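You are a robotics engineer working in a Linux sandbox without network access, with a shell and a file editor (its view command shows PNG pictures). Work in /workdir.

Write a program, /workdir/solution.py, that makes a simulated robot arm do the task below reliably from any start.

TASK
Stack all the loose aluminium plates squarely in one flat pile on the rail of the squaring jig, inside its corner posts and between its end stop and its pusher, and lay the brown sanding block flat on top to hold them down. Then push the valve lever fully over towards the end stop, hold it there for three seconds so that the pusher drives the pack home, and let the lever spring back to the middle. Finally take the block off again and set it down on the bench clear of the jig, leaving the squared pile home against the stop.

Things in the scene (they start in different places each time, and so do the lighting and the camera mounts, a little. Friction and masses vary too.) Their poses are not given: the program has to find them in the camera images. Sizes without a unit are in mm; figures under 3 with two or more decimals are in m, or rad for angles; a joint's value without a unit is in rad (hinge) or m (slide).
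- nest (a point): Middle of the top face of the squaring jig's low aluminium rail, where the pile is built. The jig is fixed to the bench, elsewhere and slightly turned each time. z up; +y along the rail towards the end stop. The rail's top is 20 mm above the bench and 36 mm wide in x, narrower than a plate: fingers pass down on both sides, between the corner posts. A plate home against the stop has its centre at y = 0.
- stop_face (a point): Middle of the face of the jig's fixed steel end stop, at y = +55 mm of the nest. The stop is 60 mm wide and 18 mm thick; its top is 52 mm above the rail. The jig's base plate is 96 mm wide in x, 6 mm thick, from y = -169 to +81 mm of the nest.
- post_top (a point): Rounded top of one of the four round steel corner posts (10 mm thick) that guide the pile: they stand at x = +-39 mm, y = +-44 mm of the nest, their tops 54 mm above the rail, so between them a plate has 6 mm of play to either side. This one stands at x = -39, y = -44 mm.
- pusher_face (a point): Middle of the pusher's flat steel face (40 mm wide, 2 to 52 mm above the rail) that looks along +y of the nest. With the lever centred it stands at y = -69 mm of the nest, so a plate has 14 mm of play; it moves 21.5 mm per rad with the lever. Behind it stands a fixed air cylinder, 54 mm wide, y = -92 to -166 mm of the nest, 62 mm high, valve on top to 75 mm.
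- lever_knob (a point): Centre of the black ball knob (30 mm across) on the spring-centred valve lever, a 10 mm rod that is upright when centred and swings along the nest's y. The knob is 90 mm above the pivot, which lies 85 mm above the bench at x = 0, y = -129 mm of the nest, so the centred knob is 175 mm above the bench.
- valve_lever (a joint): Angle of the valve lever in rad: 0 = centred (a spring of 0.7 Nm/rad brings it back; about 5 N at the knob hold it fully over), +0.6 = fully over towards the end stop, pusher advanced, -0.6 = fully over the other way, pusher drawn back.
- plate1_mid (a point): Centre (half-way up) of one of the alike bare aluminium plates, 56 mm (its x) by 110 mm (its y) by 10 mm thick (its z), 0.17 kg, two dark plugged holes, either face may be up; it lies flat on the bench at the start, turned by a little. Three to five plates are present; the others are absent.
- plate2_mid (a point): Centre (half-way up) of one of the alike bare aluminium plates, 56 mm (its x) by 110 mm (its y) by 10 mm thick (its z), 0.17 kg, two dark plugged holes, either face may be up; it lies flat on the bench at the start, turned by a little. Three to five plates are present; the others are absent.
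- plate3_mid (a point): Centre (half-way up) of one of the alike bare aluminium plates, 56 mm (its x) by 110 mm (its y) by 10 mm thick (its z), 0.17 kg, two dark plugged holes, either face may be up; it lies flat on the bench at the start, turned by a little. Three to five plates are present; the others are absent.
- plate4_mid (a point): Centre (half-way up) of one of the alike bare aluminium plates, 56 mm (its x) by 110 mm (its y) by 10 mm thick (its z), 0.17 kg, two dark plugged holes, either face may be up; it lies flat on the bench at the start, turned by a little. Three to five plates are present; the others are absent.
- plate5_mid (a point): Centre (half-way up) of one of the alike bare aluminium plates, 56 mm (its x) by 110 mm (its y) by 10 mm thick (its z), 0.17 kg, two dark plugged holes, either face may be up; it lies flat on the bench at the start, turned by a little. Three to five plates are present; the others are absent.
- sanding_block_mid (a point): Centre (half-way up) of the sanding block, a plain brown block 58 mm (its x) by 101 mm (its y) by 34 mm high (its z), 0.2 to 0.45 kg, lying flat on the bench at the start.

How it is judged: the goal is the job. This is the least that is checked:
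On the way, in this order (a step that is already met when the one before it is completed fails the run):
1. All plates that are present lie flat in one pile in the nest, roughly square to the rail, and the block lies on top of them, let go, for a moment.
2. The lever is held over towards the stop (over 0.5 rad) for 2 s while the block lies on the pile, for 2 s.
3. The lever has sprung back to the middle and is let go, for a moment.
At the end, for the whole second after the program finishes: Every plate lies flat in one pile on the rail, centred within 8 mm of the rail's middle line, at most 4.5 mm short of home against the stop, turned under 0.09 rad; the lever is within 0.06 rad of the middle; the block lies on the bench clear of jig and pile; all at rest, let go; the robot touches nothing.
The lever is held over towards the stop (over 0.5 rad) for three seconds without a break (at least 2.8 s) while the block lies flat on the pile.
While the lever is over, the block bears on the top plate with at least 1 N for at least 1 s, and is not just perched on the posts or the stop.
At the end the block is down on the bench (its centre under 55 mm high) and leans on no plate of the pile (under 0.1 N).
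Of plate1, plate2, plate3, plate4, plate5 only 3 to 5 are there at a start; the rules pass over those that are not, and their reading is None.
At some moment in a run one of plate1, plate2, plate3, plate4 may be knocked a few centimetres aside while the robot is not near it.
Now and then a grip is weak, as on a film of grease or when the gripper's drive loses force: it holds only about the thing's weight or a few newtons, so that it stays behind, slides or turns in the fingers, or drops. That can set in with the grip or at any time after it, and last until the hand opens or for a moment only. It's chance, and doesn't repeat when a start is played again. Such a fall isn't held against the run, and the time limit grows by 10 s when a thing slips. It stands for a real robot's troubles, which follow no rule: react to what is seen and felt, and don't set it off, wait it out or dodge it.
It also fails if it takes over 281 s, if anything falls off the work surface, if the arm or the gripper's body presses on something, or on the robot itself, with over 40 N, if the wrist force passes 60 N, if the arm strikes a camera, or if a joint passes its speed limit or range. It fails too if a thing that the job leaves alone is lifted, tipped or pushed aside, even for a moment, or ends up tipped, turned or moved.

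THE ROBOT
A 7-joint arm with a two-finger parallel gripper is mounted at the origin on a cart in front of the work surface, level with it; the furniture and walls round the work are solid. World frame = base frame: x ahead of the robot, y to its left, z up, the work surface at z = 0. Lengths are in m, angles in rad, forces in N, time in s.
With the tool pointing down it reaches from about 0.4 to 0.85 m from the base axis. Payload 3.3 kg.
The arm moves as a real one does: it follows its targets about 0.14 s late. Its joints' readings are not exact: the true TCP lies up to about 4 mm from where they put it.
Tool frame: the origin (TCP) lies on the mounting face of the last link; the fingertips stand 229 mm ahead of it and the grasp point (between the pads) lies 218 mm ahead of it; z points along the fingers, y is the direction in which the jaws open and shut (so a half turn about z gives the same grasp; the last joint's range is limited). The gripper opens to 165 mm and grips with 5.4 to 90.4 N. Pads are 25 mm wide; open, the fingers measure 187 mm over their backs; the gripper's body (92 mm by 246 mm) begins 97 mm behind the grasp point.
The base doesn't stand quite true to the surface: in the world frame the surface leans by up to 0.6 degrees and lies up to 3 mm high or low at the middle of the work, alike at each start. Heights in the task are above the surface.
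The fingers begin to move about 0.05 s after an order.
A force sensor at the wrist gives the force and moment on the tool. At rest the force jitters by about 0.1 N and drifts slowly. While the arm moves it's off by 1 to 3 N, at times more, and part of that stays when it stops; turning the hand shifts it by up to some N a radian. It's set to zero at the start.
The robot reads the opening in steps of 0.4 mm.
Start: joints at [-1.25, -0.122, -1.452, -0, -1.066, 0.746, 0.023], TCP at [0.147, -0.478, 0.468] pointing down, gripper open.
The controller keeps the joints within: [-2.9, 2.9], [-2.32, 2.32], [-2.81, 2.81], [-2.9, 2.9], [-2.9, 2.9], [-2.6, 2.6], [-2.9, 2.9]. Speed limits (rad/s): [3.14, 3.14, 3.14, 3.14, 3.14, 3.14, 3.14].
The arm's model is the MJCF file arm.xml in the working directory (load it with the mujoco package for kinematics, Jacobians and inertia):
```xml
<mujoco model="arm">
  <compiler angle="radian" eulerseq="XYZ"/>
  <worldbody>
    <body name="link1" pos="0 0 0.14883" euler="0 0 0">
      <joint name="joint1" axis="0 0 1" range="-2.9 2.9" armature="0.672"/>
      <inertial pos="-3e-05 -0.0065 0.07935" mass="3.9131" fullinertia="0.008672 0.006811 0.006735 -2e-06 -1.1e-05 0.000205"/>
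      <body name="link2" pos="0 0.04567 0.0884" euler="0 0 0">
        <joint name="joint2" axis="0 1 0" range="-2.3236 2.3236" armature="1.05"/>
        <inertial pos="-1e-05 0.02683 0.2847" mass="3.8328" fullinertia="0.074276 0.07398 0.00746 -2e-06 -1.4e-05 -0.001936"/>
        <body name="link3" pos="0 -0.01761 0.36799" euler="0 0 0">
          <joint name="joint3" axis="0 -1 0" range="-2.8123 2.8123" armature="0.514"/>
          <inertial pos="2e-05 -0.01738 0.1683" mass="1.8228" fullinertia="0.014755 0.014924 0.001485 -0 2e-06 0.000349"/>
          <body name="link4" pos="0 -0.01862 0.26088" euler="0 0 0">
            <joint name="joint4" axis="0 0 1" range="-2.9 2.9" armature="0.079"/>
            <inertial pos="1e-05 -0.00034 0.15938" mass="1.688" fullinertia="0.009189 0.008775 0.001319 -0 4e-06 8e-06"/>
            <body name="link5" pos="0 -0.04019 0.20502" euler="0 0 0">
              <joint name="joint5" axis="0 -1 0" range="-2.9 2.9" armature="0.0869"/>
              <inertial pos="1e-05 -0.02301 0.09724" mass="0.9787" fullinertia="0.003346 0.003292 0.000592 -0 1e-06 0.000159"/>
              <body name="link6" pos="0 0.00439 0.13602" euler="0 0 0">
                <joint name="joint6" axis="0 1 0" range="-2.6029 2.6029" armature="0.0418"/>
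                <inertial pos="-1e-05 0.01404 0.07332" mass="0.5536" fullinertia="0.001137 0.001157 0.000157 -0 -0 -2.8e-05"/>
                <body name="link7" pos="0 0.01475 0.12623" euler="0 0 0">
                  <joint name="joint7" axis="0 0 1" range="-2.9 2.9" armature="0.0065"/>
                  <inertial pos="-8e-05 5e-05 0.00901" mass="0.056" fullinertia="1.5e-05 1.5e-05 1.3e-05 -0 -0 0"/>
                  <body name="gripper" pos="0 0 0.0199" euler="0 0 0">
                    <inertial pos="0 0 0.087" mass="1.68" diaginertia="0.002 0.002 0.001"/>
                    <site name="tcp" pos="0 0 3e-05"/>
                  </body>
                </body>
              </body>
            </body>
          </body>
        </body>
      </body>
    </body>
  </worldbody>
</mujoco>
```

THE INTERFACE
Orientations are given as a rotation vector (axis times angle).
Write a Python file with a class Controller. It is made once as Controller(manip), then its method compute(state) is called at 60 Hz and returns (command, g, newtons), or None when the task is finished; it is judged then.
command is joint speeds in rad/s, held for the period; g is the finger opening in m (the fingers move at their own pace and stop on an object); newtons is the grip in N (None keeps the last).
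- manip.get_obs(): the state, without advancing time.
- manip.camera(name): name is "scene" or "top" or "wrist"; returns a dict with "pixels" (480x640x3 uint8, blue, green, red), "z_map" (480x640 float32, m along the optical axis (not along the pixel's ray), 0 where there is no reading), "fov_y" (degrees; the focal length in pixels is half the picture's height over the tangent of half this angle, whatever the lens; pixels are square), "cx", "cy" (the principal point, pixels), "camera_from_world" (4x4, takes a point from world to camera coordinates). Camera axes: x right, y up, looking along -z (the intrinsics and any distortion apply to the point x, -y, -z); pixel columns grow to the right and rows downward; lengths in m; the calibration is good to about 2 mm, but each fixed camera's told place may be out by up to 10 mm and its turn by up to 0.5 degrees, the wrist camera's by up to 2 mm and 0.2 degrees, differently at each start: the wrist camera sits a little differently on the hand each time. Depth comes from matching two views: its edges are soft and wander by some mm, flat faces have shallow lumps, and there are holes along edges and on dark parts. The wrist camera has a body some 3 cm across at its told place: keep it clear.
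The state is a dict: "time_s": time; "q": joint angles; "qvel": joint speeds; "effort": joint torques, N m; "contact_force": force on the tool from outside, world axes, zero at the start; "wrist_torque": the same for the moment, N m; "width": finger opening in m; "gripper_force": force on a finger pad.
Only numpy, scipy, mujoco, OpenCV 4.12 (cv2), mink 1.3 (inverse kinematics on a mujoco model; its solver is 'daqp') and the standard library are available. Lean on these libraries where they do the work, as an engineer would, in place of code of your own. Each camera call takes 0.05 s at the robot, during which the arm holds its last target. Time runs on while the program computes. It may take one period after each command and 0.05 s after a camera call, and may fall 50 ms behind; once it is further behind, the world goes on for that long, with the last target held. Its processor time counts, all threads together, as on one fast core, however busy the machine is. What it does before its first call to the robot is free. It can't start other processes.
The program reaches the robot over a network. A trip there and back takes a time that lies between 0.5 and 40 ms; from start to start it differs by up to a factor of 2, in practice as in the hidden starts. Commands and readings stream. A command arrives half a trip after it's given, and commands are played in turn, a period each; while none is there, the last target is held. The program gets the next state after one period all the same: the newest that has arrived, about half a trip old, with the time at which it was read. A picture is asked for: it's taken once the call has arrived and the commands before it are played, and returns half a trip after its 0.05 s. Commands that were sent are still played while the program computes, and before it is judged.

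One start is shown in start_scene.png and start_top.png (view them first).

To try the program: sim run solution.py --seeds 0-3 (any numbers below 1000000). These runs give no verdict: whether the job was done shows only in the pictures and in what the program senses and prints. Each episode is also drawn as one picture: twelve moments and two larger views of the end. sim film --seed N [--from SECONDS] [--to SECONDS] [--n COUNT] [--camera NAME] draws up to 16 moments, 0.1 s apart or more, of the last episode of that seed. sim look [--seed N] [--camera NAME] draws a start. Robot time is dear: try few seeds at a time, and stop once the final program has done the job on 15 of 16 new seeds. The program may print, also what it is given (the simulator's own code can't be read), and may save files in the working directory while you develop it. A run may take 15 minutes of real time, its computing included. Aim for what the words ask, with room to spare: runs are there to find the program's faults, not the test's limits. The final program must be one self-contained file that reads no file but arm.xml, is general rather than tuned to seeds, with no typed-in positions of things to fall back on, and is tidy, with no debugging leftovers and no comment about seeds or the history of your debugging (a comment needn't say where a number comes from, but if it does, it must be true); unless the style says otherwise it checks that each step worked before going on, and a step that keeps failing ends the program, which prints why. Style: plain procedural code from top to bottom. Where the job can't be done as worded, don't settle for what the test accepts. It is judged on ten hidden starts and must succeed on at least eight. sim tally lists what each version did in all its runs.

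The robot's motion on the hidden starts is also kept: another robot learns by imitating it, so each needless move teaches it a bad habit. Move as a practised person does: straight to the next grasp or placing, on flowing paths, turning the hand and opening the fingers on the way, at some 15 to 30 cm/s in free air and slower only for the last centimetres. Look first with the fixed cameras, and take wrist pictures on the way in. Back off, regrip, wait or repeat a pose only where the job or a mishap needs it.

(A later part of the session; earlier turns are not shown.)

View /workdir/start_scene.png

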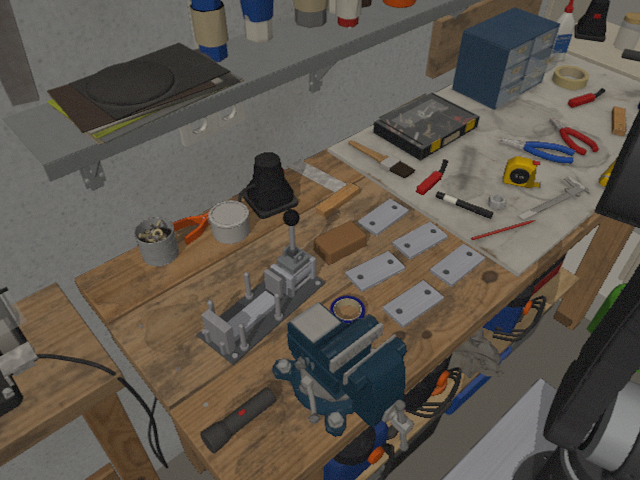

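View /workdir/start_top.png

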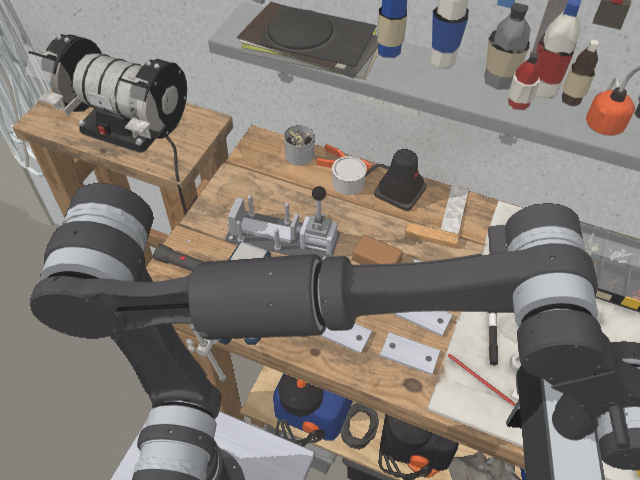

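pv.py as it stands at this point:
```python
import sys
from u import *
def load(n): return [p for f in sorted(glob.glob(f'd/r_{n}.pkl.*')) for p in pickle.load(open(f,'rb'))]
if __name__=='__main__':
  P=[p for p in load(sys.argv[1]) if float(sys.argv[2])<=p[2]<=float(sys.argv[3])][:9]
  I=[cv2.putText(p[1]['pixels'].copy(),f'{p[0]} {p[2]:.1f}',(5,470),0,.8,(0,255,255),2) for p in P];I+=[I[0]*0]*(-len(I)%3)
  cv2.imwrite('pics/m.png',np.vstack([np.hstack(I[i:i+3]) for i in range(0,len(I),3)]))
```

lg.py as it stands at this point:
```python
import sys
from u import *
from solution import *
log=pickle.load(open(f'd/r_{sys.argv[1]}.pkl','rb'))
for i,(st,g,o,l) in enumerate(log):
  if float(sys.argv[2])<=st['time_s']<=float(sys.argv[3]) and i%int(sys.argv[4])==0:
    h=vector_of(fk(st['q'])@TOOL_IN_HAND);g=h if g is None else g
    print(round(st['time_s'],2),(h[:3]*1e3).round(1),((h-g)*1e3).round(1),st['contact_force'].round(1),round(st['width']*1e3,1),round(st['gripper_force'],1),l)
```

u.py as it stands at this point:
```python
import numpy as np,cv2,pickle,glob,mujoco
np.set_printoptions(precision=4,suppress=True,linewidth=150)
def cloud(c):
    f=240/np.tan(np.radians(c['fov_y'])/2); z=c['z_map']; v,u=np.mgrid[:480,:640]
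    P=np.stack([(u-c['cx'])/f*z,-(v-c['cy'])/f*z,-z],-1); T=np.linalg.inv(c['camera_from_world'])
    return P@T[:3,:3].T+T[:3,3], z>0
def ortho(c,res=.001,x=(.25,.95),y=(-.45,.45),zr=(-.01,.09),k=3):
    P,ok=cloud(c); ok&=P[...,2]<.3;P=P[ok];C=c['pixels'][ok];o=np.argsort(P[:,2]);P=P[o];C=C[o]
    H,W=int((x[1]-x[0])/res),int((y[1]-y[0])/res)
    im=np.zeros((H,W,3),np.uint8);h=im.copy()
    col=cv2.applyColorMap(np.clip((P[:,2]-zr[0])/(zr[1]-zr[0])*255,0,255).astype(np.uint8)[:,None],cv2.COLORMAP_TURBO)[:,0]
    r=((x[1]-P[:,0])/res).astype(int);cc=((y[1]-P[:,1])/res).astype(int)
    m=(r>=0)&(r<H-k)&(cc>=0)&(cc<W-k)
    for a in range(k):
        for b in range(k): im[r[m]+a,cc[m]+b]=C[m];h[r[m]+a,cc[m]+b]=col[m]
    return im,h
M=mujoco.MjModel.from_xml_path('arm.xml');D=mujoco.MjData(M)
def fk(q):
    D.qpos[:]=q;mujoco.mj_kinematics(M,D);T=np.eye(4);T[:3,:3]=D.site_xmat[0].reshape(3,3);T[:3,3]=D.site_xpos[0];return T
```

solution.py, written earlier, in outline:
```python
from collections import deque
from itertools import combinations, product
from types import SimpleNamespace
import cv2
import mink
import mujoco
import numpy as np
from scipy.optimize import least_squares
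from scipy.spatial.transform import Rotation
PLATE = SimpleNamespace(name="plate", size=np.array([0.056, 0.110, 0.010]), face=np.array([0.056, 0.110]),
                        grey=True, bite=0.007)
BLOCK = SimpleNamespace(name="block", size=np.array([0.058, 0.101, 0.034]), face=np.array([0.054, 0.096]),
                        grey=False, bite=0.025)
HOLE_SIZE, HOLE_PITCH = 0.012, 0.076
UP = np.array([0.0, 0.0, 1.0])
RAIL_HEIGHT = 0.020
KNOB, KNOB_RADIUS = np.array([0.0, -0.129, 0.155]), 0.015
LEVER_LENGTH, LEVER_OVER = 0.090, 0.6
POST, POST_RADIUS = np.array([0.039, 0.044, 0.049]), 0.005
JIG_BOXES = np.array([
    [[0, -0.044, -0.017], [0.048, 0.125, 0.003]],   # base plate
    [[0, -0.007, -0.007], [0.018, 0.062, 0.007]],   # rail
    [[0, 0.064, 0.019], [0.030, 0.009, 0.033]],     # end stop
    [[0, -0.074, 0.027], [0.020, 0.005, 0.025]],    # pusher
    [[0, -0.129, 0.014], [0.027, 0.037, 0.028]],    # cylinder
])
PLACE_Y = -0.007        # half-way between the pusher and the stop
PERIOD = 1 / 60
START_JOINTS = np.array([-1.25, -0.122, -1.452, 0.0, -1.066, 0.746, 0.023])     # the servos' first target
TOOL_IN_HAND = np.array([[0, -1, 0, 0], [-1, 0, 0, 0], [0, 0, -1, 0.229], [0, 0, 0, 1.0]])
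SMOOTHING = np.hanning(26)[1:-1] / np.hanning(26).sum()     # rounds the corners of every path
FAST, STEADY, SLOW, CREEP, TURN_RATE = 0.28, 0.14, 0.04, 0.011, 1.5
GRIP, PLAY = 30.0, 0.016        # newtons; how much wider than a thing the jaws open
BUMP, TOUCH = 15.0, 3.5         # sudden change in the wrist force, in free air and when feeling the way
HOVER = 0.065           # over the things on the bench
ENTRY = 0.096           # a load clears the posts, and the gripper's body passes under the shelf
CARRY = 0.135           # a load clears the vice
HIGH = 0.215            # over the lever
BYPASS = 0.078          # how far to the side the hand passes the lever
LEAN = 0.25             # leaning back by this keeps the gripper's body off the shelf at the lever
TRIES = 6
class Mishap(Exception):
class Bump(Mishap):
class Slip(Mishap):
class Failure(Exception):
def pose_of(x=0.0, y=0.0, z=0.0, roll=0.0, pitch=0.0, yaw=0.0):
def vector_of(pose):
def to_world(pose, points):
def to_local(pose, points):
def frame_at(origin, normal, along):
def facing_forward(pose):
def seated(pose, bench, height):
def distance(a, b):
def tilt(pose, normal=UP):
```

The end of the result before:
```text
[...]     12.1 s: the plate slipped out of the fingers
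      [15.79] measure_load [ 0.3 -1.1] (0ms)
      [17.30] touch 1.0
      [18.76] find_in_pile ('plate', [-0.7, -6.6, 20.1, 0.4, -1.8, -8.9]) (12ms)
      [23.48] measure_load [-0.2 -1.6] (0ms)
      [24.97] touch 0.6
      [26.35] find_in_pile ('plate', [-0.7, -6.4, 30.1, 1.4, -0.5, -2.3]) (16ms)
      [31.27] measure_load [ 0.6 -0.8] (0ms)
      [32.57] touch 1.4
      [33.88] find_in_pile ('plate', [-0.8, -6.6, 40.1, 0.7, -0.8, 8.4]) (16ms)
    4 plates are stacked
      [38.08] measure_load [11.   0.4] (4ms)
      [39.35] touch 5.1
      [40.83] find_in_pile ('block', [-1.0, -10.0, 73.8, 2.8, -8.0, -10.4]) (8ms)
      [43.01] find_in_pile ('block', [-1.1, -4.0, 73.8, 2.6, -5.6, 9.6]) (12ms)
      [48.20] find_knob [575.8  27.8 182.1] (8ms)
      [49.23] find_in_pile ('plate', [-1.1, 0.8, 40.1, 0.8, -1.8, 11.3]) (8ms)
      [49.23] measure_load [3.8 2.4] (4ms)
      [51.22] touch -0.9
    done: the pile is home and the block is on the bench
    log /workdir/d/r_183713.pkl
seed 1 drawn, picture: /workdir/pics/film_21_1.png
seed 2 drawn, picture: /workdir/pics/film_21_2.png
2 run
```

View /workdir/pics/film_21_2.png

```bash
cd /workdir; python pv.py 183713 35 52; python lg.py 183713 11.3 12.6 3;echo; python lg.py 183713 40.5 43.3 6;  python lg.py 183713 45.8 53 6
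cat > sp.py <<'E'
import sys
from u import *
from solution import *
log=pickle.load(open(f'd/r_{sys.argv[1]}.pkl','rb'))
t=np.array([l[0]['time_s'] for l in log]);H=np.array([(fk(l[0]['q'])@TOOL_IN_HAND)[:3,3] for l in log]);w=np.array([l[0]['width'] for l in log])
t,i=np.unique(t,return_index=True);H=H[i];w=w[i]
v=np.linalg.norm(H[2:]-H[:-2],axis=1)/(t[2:]-t[:-2])
im=np.full((900,1800,3),255,np.uint8)
def pl(x,y,c):cv2.polylines(im,[np.c_[x,y].astype(np.int32)],False,c,1,cv2.LINE_AA)
k=1790/t[-1]
for y in range(0,401,100):im[y]=200
for s in range(0,int(t[-1])+1):im[:400,int(s*k)]=220 if s%5 else 150
pl(t[1:-1]*k,400-v*1000,(0,0,0));pl(t*k,400-H[:,2]*1000,(255,0,0));pl(t*k,400-w*1000,(0,0,255))
pl(450-H[:,1]*1100,890-(H[:,0]-.25)*1100,(0,0,0));pl(1300-H[:,1]*1500,880-H[:,2]*1500,(0,0,0))
cv2.imwrite('pics/w.png',im)
E
python sp.py 179085
```

View /workdir/pics/m.png

View /workdir/pics/w.png

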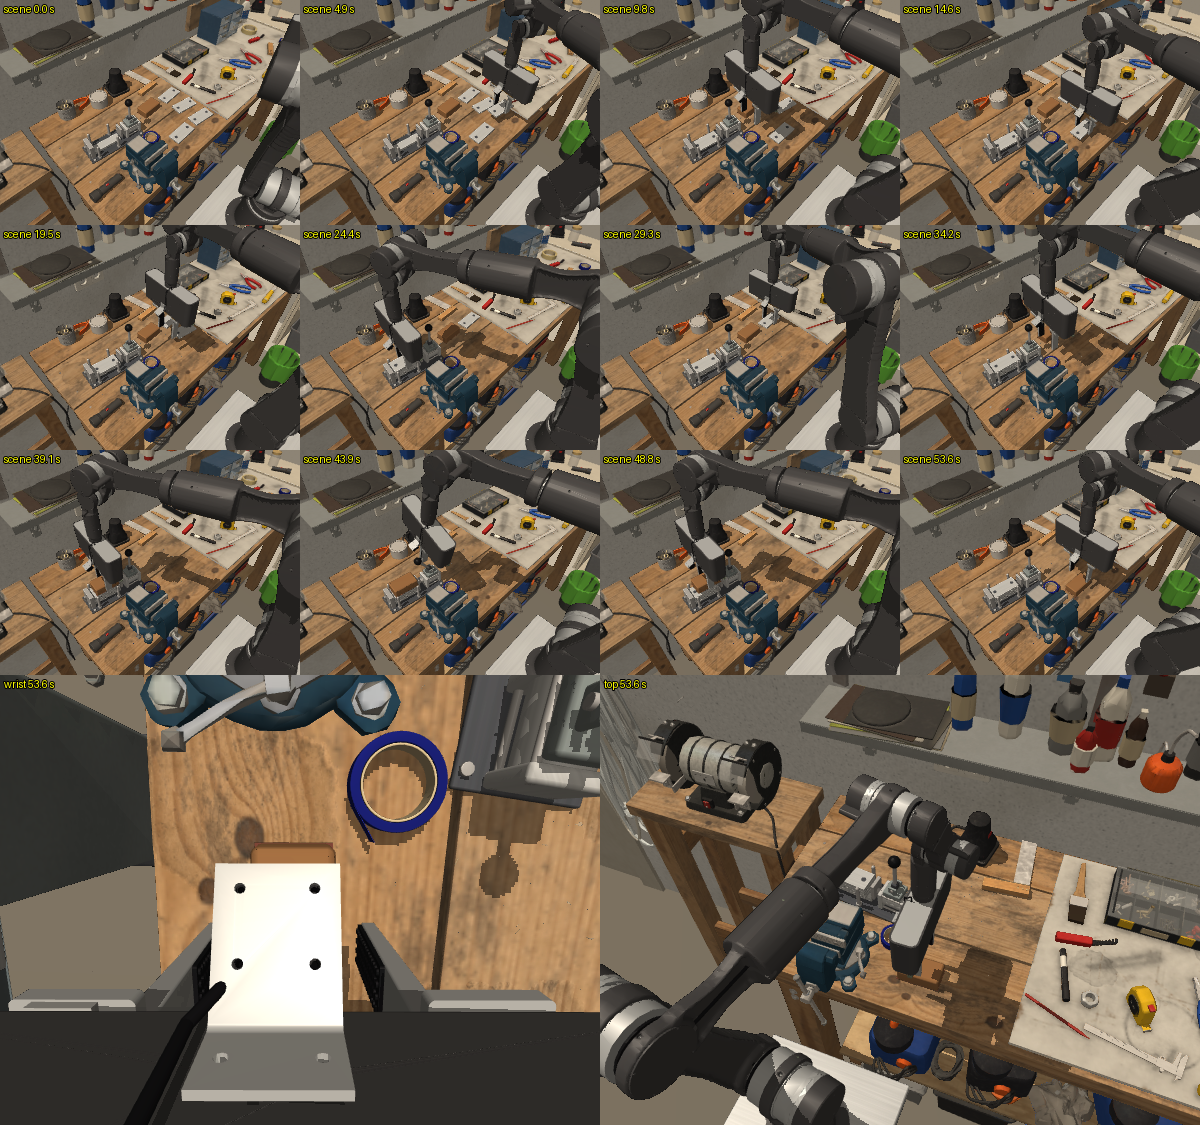

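```text
11.33 [ 401.8 -115.3    4.4] [ 0.9  1.3  2.4 -0.6 -0.7  2.4] [-2.1  0.8 -0.5] 71.8 0.0 False
11.38 [ 401.6 -115.3    3.4] [ 0.8  1.3  1.4 -0.5 -0.4  2.3] [-1.8  0.6 -0.5] 71.8 0.0 False
11.43 [ 401.5 -115.4    2.8] [ 0.7  1.2  0.8 -0.5 -0.3  2. ] [-1.7  1.3 -0. ] 71.8 0.0 False
11.48 [ 401.5 -115.5    2.5] [ 0.7  1.   0.5 -0.5 -0.3  1.6] [-1.7  1.  -0.1] 71.8 0.0 False
11.53 [ 401.4 -115.7    2.4] [ 0.6  0.8  0.4 -0.5 -0.4  1.1] [-1.7  0.9 -0.2] 69.9 0.0 False
11.58 [ 401.4 -115.9    2.4] [ 0.6  0.7  0.4 -0.5 -0.4  0.7] [-1.6  0.9 -0.4] 61.2 0.0 False
11.63 [ 401.4 -116.     2.4] [ 0.6  0.5  0.4 -0.5 -0.5 -0.7] [-1.8  1.4 -0.3] 55.6 30.0 False
11.68 [ 401.4 -116.1    2.4] [ 0.6  0.5  0.3 -0.4 -0.5 -1.1] [-1.7  1.2 -0.1] 55.6 30.0 False
11.73 [ 401.4 -116.1    2.4] [ 0.4  0.4 -6.6 -0.4 -0.5 -1.3] [-1.5  1.3  0. ] 55.6 30.0 True
11.78 [ 401.3 -116.2    2.4] [  0.3   0.4 -13.5  -0.4  -0.5  -1.5] [-1.4  1.3  0.2] 55.6 30.0 True
11.83 [ 401.3 -116.3    2.4] [  0.2   0.3 -20.4  -0.4  -0.5  -0.8] [-1.4  0.9  0.3] 55.9 18.7 True
11.88 [ 401.3 -116.3    2.4] [  0.    0.3 -27.3  -0.4  -0.6  -0.6] [-1.4  1.2  0.1] 55.9 15.1 True
11.93 [ 401.3 -116.4    2.4] [ -0.1   0.3 -34.3  -0.3  -0.5  -0.7] [-0.9  1.2 -0.3] 55.9 14.7 True
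11.98 [ 400.4 -116.2    2.8] [ -1.2   0.5 -40.7   0.2   1.5  -0.9] [-1.5  1.2 -2.2] 55.9 14.7 True
12.03 [ 398.8 -115.8    5.2] [ -2.8   0.9 -45.3   1.1   5.3  -1.1] [-1.8  0.9 -2.9] 55.6 14.7 True
12.08 [ 398.5 -115.7    9.7] [ -2.8   0.9 -18.8   1.5   6.6  -1.6] [-1.8  1.5 -0.3] 46.1 0.0 False
12.13 [ 399.3 -115.9   15.8] [ -1.9   0.7 -12.8   1.1   5.   -3.8] [-1.1  1.3 -1.6] 36.3 0.0 False
12.18 [ 400.5 -116.2   22.6] [-0.8  0.4 -6.   0.5  2.6 -4.1] [-0.6  1.3  0. ] 39.7 0.0 False
12.23 [ 401.6 -116.5   29.3] [ 0.4  0.1  0.7 -0.2  0.1 -3.5] [0.2 0.1 0.9] 49.9 0.0 False
12.28 [ 402.4 -116.8   34.7] [ 1.1 -0.1  6.1 -0.7 -1.6 -3.1] [-1.5  0.5  2.1] 62.0 0.0 False
12.33 [ 402.9 -116.9   37.7] [ 1.6 -0.2  9.1 -1.  -2.9 -2.6] [-1.  1.  2.] 69.9 0.0 False
12.38 [ 403.  -116.9   38. ] [ 1.6  0.5  5.1 -1.  -3.  -3.2] [-1.2  0.9  0.1] 72.6 0.0 False
12.43 [ 402.5 -116.7   37.6] [ 0.7  2.8 -8.6 -0.7 -1.9 -5.6] [-1.7  0.8  1.6] 73.3 0.0 False
12.48 [ 402.2 -116.7   35.8] [  0.    5.1 -23.7  -0.6  -1.4  -8. ] [-1.4  0.3  0. ] 72.6 0.0 False
12.53 [ 402.  -116.6   33.7] [ -0.3   5.6 -25.6  -0.5  -1.2  -8.7] [-1.6  0.8 -1.3] 72.2 0.0 False
12.58 [ 401.7 -116.6   32.8] [ -0.5   5.2 -19.6  -0.3  -0.6  -8.2] [-1.8  1.  -1.6] 72.2 0.0 False

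40.53 [567.5  46.7 162.6] [ 6.5 49.6 -0.  -0.9  1.4  3.7] [-2.   0.7  0.1] 74.1 0.0 False
40.63 [564.9  27.  162.9] [ 3.9 29.9  0.3 -1.6  1.1  3.1] [-1.3  1.2 -0.6] 74.1 0.0 False
40.73 [562.8   8.1 162.9] [ 1.7 11.   0.3 -4.4  1.5 -2.5] [-1.5 -2.1  0.8] 74.1 0.0 False
40.83 [561.6  -0.2 162.8] [ 0.4  1.6  0.2 -2.6  1.2 -1.2] [-1.7  0.1 -0.1] 69.6 0.0 False
40.99 [561.2  -2.7 162.8] [-0.8 -7.5  0.2 -0.5  0.3 -0.4] [-1.4  1.3 -0.3] 32.5 0.0 False
41.09 [561.2  -2.5 162.8] [ -1.6 -14.2   0.5  -0.1   0.1  -0. ] [-1.5  1.4 -0.5] 7.6 0.0 False
41.19 [561.2  -1.1 162.8] [ -2.5 -20.    1.1   0.4  -0.   -1.1] [-2.   0.7  0.1] 0.8 0.0 False
41.29 [561.3   3.1 162.9] [ -3.3 -22.8   2.3   1.   -0.3  -1.5] [-1.9  0.5  0. ] 0.4 0.0 False
41.39 [561.1   9.  161.8] [ -4.3 -23.7   3.2   0.7   1.2  -1.2] [-2.2  0.9 -0.5] 0.4 0.0 False
41.49 [562.1  15.5 161.1] [ -4.1 -23.9   4.8  -0.1   1.2  -2.7] [-2.2  0.1  0.3] 0.4 0.5 False
41.59 [563.5  22.3 160.6] [ -3.5 -23.6   7.1  -0.6   0.5  -2.7] [-1.9 -0.5  0.9] 0.4 0.7 False
41.69 [564.8  29.1 159.5] [ -3.  -23.    9.3  -0.8  -0.   -2.9] [-1.9 -1.   1.8] 0.4 1.0 False
41.79 [565.8  35.8 157.7] [ -2.1 -17.3   8.1  -1.    0.1  -2.3] [-1.9 -0.8  1.2] 0.4 1.2 False
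41.89 [566.8  42.2 155.9] [ -1.2 -11.8   6.8  -1.2  -0.2  -1.9] [-3.2 -1.7  2.9] 0.4 1.6 False
41.99 [567.7  47.8 154.1] [-0.4 -7.1  5.7 -0.7 -0.6  2.3] [-3.5 -1.4  3.7] 0.4 1.8 False
42.09 [568.4  51.4 152.3] [ 0.2 -4.3  4.5 -0.3 -1.4  1.3] [-3.4 -1.7  3. ] 0.4 1.8 False
42.19 [568.8  53.2 151. ] [ 0.5 -3.4  3.9 -0.3 -2.   0.6] [-2.6 -2.   3.1] 0.4 1.8 False
42.29 [569.   54.1 150. ] [ 0.7 -3.4  3.5 -0.7 -2.2 -0.2] [-2.5 -2.4  3.8] 0.4 1.8 False
42.39 [569.1  54.1 149.1] [ 0.6 -4.3  3.3 -2.6 -2.1 -3.8] [-2.1 -2.6  3.6] 0.4 1.8 False
42.49 [569.2  55.1 148.4] [ 0.6 -4.1  3.2 -2.2 -2.3 -2.8] [-1.8 -2.6  3.6] 0.4 1.9 False
42.59 [569.3  56.3 147.6] [ 0.7 -3.9  3.1 -1.8 -2.3 -2.1] [-1.6 -2.7  4. ] 0.4 1.9 False
42.69 [569.4  57.4 146.9] [ 0.6 -3.7  3.  -1.3 -2.3 -1.6] [-1.5 -3.1  3.9] 0.4 2.0 False
42.79 [569.4  58.4 146.2] [ 0.6 -3.5  3.  -0.9 -2.2 -1.3] [-1.4 -2.8  3.8] 0.4 2.0 False
42.89 [569.4  59.5 145.4] [ 0.5 -3.3  2.8 -0.6 -1.8 -1.1] [-0.5 -3.2  3.9] 0.4 2.0 False
42.99 [569.5  60.1 145.1] [ 0.5 -3.5  3.1 -0.8 -1.9 -1.3] [-1.8 -5.6  6.5] 0.4 3.3 False
43.15 [569.5  60.1 144.9] [ 0.  -0.  -0.1 -1.1  0.  -0.7] [-2.4 -6.1  7.2] 0.4 3.6 False
43.25 [569.5  60.1 144.9] [ 0.  -0.  -0.1 -1.2  0.  -0.6] [-2.7 -5.9  7.1] 0.4 3.5 False
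45.85 [569.5  60.1 144.9] [ 0.  -0.  -0.1 -1.2  0.  -0.5] [-2.4 -5.8  7.1] 0.4 3.4 False
45.95 [569.5  60.1 144.9] [ 0.  -0.  -0.1 -1.2  0.  -0.5] [-2.4 -5.8  7.1] 0.4 3.4 False
46.05 [569.5  60.1 144.9] [ 0.  -0.  -0.1 -1.2  0.  -0.5] [-2.5 -5.8  6.9] 0.4 3.4 False
46.15 [568.6  60.3 144.1] [-0.9  0.2 -1.  -0.9  2.5  0.5] [-4.9 -3.2  1. ] 11.3 1.9 False
46.25 [568.2  62.2 143.6] [-1.3  2.1 -1.4  3.1  3.3 -0. ] [-1.8  1.5  0.4] 35.5 0.2 False
46.35 [567.8  65.6 143.4] [-1.7  5.4 -1.6  6.5  3.5  6.8] [-1.7  2.6 -0.6] 62.0 0.0 False
46.45 [567.8  65.2 143.4] [ -2.3  -3.8   2.3   4.4 -13.1   5.6] [-1.8  1.1 -0.1] 72.6 0.0 False
46.55 [567.9  65.  143.4] [ -3.5 -21.7  10.1  -0.3 -46.5   2.3] [-1.6  1.3 -0.4] 73.7 0.0 False
46.65 [568.2  65.2 142.8] [ -4.3 -39.3  17.3  -5.2 -78.3  -3.1] [-1.9  1.1 -0.6] 74.1 0.0 False
46.75 [569.5  67.  140.8] [  -4.3  -55.2   23.2  -12.5 -100.7  -12.7] [-2.5 -3.3  0.2] 74.1 0.0 False
46.85 [571.1  78.9 135.9] [  -3.9  -61.1   26.1  -15.  -111.9  -13.9] [-2.9  0.1  0.5] 74.1 0.0 False
46.95 [572.5  95.4 128.6] [  -3.4  -56.    25.   -14.9 -118.9  -10.9] [-1.   0.4 -0.1] 74.1 0.0 False
47.05 [573.7 113.  120.8] [  -2.7  -43.3   21.7  -14.9 -127.4   -7.8] [-0.3  1.2  0.9] 74.1 0.0 False
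47.15 [574.6 131.  113.1] [  -2.   -27.8   20.3  -12.4 -114.1   -2.8] [-1.7  1.8 -2.1] 74.1 0.0 False
47.25 [575.2 145.5 106.3] [ -1.3 -13.3  21.6  -7.  -77.8   1. ] [-2.1  2.2 -1.1] 74.1 0.0 False
47.35 [576.2 153.8 100.5] [ -0.1  -5.   23.9  -3.  -43.3   1.3] [-1.3  0.7 -1.2] 74.1 0.0 False
47.45 [577.1 158.7  94.4] [  0.9  -0.1  25.8   0.2 -19.2   1.9] [-1.3  1.9  0.5] 74.1 0.0 False
47.55 [577.6 160.2  87.5] [ 1.5  1.5 21.6  1.4 -8.6  1.8] [-1.7  1.3 -0.5] 74.1 0.0 False
47.65 [576.8 159.9  81.8] [ 0.7  1.2 16.   0.5 -2.1  1.2] [-1.8  1.5  0.7] 74.1 0.0 False
47.75 [576.9 159.7  74.8] [ 0.8  0.9  9.   0.6 -1.7  0.5] [-2.3  0.7 -0.4] 74.1 0.0 False
47.85 [576.6 159.3  69.5] [ 0.5  0.6  3.7  0.5 -1.2  0.1] [-1.3  1.4 -0.4] 74.1 0.0 False
47.95 [576.3 159.1  67.3] [ 0.2  0.3  1.4  0.3 -0.5 -0.3] [-1.6  1.3 -0.6] 74.1 0.0 False
48.05 [576.4 159.   66.7] [ 0.2  0.2  0.9  0.4 -0.8 -0.4] [-1.3  1.3  0. ] 69.6 0.0 False
48.15 [576.6 159.   66.6] [ 0.5  0.2  0.7  0.6 -1.5 -0.8] [-1.3  0.8 -0. ] 57.8 30.0 False
48.31 [576.6 159.   66.6] [ 0.5  0.2 -8.3  0.6 -1.5 -0.8] [-1.2  1.2  1.1] 57.8 30.0 True
48.41 [576.7 159.   66.6] [  0.5   0.2 -21.9   0.6  -1.5  -0.8] [-1.3  1.2  1.4] 57.8 30.0 True
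48.51 [576.7 159.   66.6] [ 13.7  11.8 -32.6   0.6  -1.5   0.7] [-1.3  1.1  1.5] 57.8 30.0 True
48.61 [574.3 158.3  68.4] [ 31.2  28.3 -40.1  -1.1   4.5   2.8] [-1.4  2.  -7. ] 57.8 30.0 True
48.71 [571.9 156.5  78.1] [ 48.6  43.7 -39.7  -1.3   5.4   2.7] [ 0.1  3.9 -5.4] 57.8 30.0 True
48.81 [567.  150.4  92.9] [ 63.5  54.9 -34.3   1.1  -2.2   5.4] [ 0.6  2.3 -3.5] 57.8 30.0 True
48.91 [552.8 137.5 105.3] [ 63.6  62.9 -28.2   1.7  -3.7   4.8] [-0.3  3.  -3.9] 57.8 30.0 True
49.01 [533.3 121.  115.1] [ 47.7  74.7 -18.3   1.4  -1.5   2.6] [-1.9  2.1 -2.8] 57.8 30.0 True
49.11 [514.  103.3 124.4] [32.  85.3 -9.2  1.4  0.2  0.9] [-2.   3.1 -3.1] 57.8 30.0 True
49.21 [497.7  82.9 131.3] [19.2 93.2 -2.3  1.3  3.4  1.2] [-4.2  2.8 -2.2] 57.8 30.0 True
49.37 [486.9  46.  135.3] [ 24.2  73.1  17.1  -3.1   1.9 -38.2] [-1.3 -1.2 -3.4] 57.8 30.0 True
49.47 [484.3  30.1 135.1] [ 37.5  74.   32.4   2.7  -1.6 -61.5] [-2.1  6.1 -4.8] 57.8 30.0 True
49.57 [480.2   5.  132.5] [ 49.3  65.7  45.2   1.8  -5.7 -90.5] [ 1.6  1.3 -1.1] 57.8 30.0 True
49.67 [470.  -19.3 124.4] [  55.    58.3   52.5   -0.3   -5.9 -108.6] [-1.1  0.3 -3.1] 57.8 30.0 True
49.77 [455.6 -37.4 111.3] [  53.9   54.1   54.2    0.5   -4.6 -108.6] [-1.3  1.8 -3.4] 57.8 30.0 True
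49.87 [439.8 -54.2  96.3] [ 38.2  37.3  50.6   1.1  -3.4 -78.3] [-0.5  0.9 -4.1] 57.8 30.0 True
49.97 [423.8 -70.5  81.1] [ 22.5  21.1  46.8   1.   -1.3 -47.3] [-0.7 -0.8 -3. ] 57.8 30.0 True
50.07 [409.4 -83.1  66.5] [  8.2   8.4  42.4   1.1   4.4 -22. ] [-3.  -1.5 -5.4] 57.8 30.0 True
50.17 [402.3 -89.7  53.3] [ 1.2  1.9 33.2  1.2  5.4 -9.9] [-2.5 -0.4 -5. ] 57.8 30.0 True
50.27 [402.  -91.7  42. ] [ 0.9 -0.1 26.1  0.3  0.1 -4.8] [-2.1  0.5 -3.4] 57.8 30.0 True
50.37 [402.6 -91.9  31.9] [ 1.5 -0.3 18.6 -0.2 -3.  -2.5] [-1.9  1.  -4.2] 57.8 30.0 True
50.47 [402.6 -91.9  24.3] [ 1.6 -0.3 12.1 -0.3 -3.6 -1.9] [-1.3  1.5 -4.5] 57.8 30.0 True
50.57 [402.2 -91.8  19.1] [ 1.2 -0.2  8.  -0.1 -2.5 -1.9] [-1.5  1.1 -4.1] 57.8 30.0 True
50.67 [401.8 -91.6  15.6] [ 0.8 -0.1  5.6  0.1 -1.6 -1.6] [-1.5  0.7 -4.4] 57.8 30.0 True
50.77 [401.6 -91.6  13.4] [ 0.7 -0.   4.6 -0.1 -1.1 -1.2] [-1.7  1.4 -4.3] 57.8 30.0 True
50.87 [401.6 -91.5  12. ] [ 0.6  0.   4.3 -0.2 -0.8 -0.9] [-1.6  1.2 -4. ] 57.8 30.0 True
50.97 [401.5 -91.5  10.9] [ 0.6  0.1  4.2 -0.3 -0.7 -0.6] [-1.8  1.1 -3.9] 57.8 30.0 True
51.07 [401.4 -91.4   9.7] [ 0.5  0.1  4.1 -0.3 -0.5 -0.5] [-1.8  1.3 -3.8] 57.8 30.0 True
51.17 [401.3 -91.4   8.6] [ 0.5  0.2  3.5 -0.3 -0.3 -0.4] [-1.8  1.3 -3.8] 57.8 30.0 True
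51.27 [401.3 -91.4   8.1] [ 0.  -0.  -0.   0.   0.3  0. ] [-2.   1.2  1.9] 57.8 30.0 False
51.37 [401.5 -91.4   8.1] [ 0.2  0.  -0.1 -0.3 -0.1 -1.1] [-1.6  1.3 -0.4] 69.6 0.0 False
51.47 [401.7 -91.3   8.1] [  0.2   0.1 -14.2  -0.5  -0.4  -1.1] [-1.6  1.3 -0.1] 73.3 0.0 False
51.57 [401.7 -91.3   8.1] [  0.1   0.2 -28.3  -0.6  -0.6  -1.2] [-1.5  1.3 -0. ] 74.1 0.0 False
51.67 [401.3 -91.2   9.2] [ -0.4   0.2 -41.2  -0.5   0.2  -1.3] [-1.6  0.5 -0.9] 74.1 0.0 False
51.77 [400.1 -91.   16.9] [ -1.8   0.5 -47.7   0.2   4.   -1.5] [-1.6  1.5 -1.2] 74.1 0.0 False
51.87 [400.2 -91.1  29.7] [ -1.8   0.5 -44.3   0.2   4.5  -1.3] [-2.1  2.2 -0.1] 74.1 0.0 False
51.97 [401.6 -91.3  44.1] [ -0.4   0.2 -29.9  -0.4   1.3  -1. ] [-1.8  1.9  1.5] 74.1 0.0 False
52.07 [403.2 -91.6  58. ] [  1.1  -0.1 -16.1  -1.1  -2.4  -0.8] [-0.4  0.9  1. ] 74.1 0.0 False
52.17 [403.9 -91.8  68.2] [ 1.9 -0.3 -5.8 -1.5 -4.2 -0.6] [-1.   1.9  1.3] 74.1 0.0 False
52.27 [403.3 -91.7  72.9] [ 1.3 -0.1 -1.1 -1.2 -2.8 -0.5] [-1.3  1.2  0.4] 74.1 0.0 False
```

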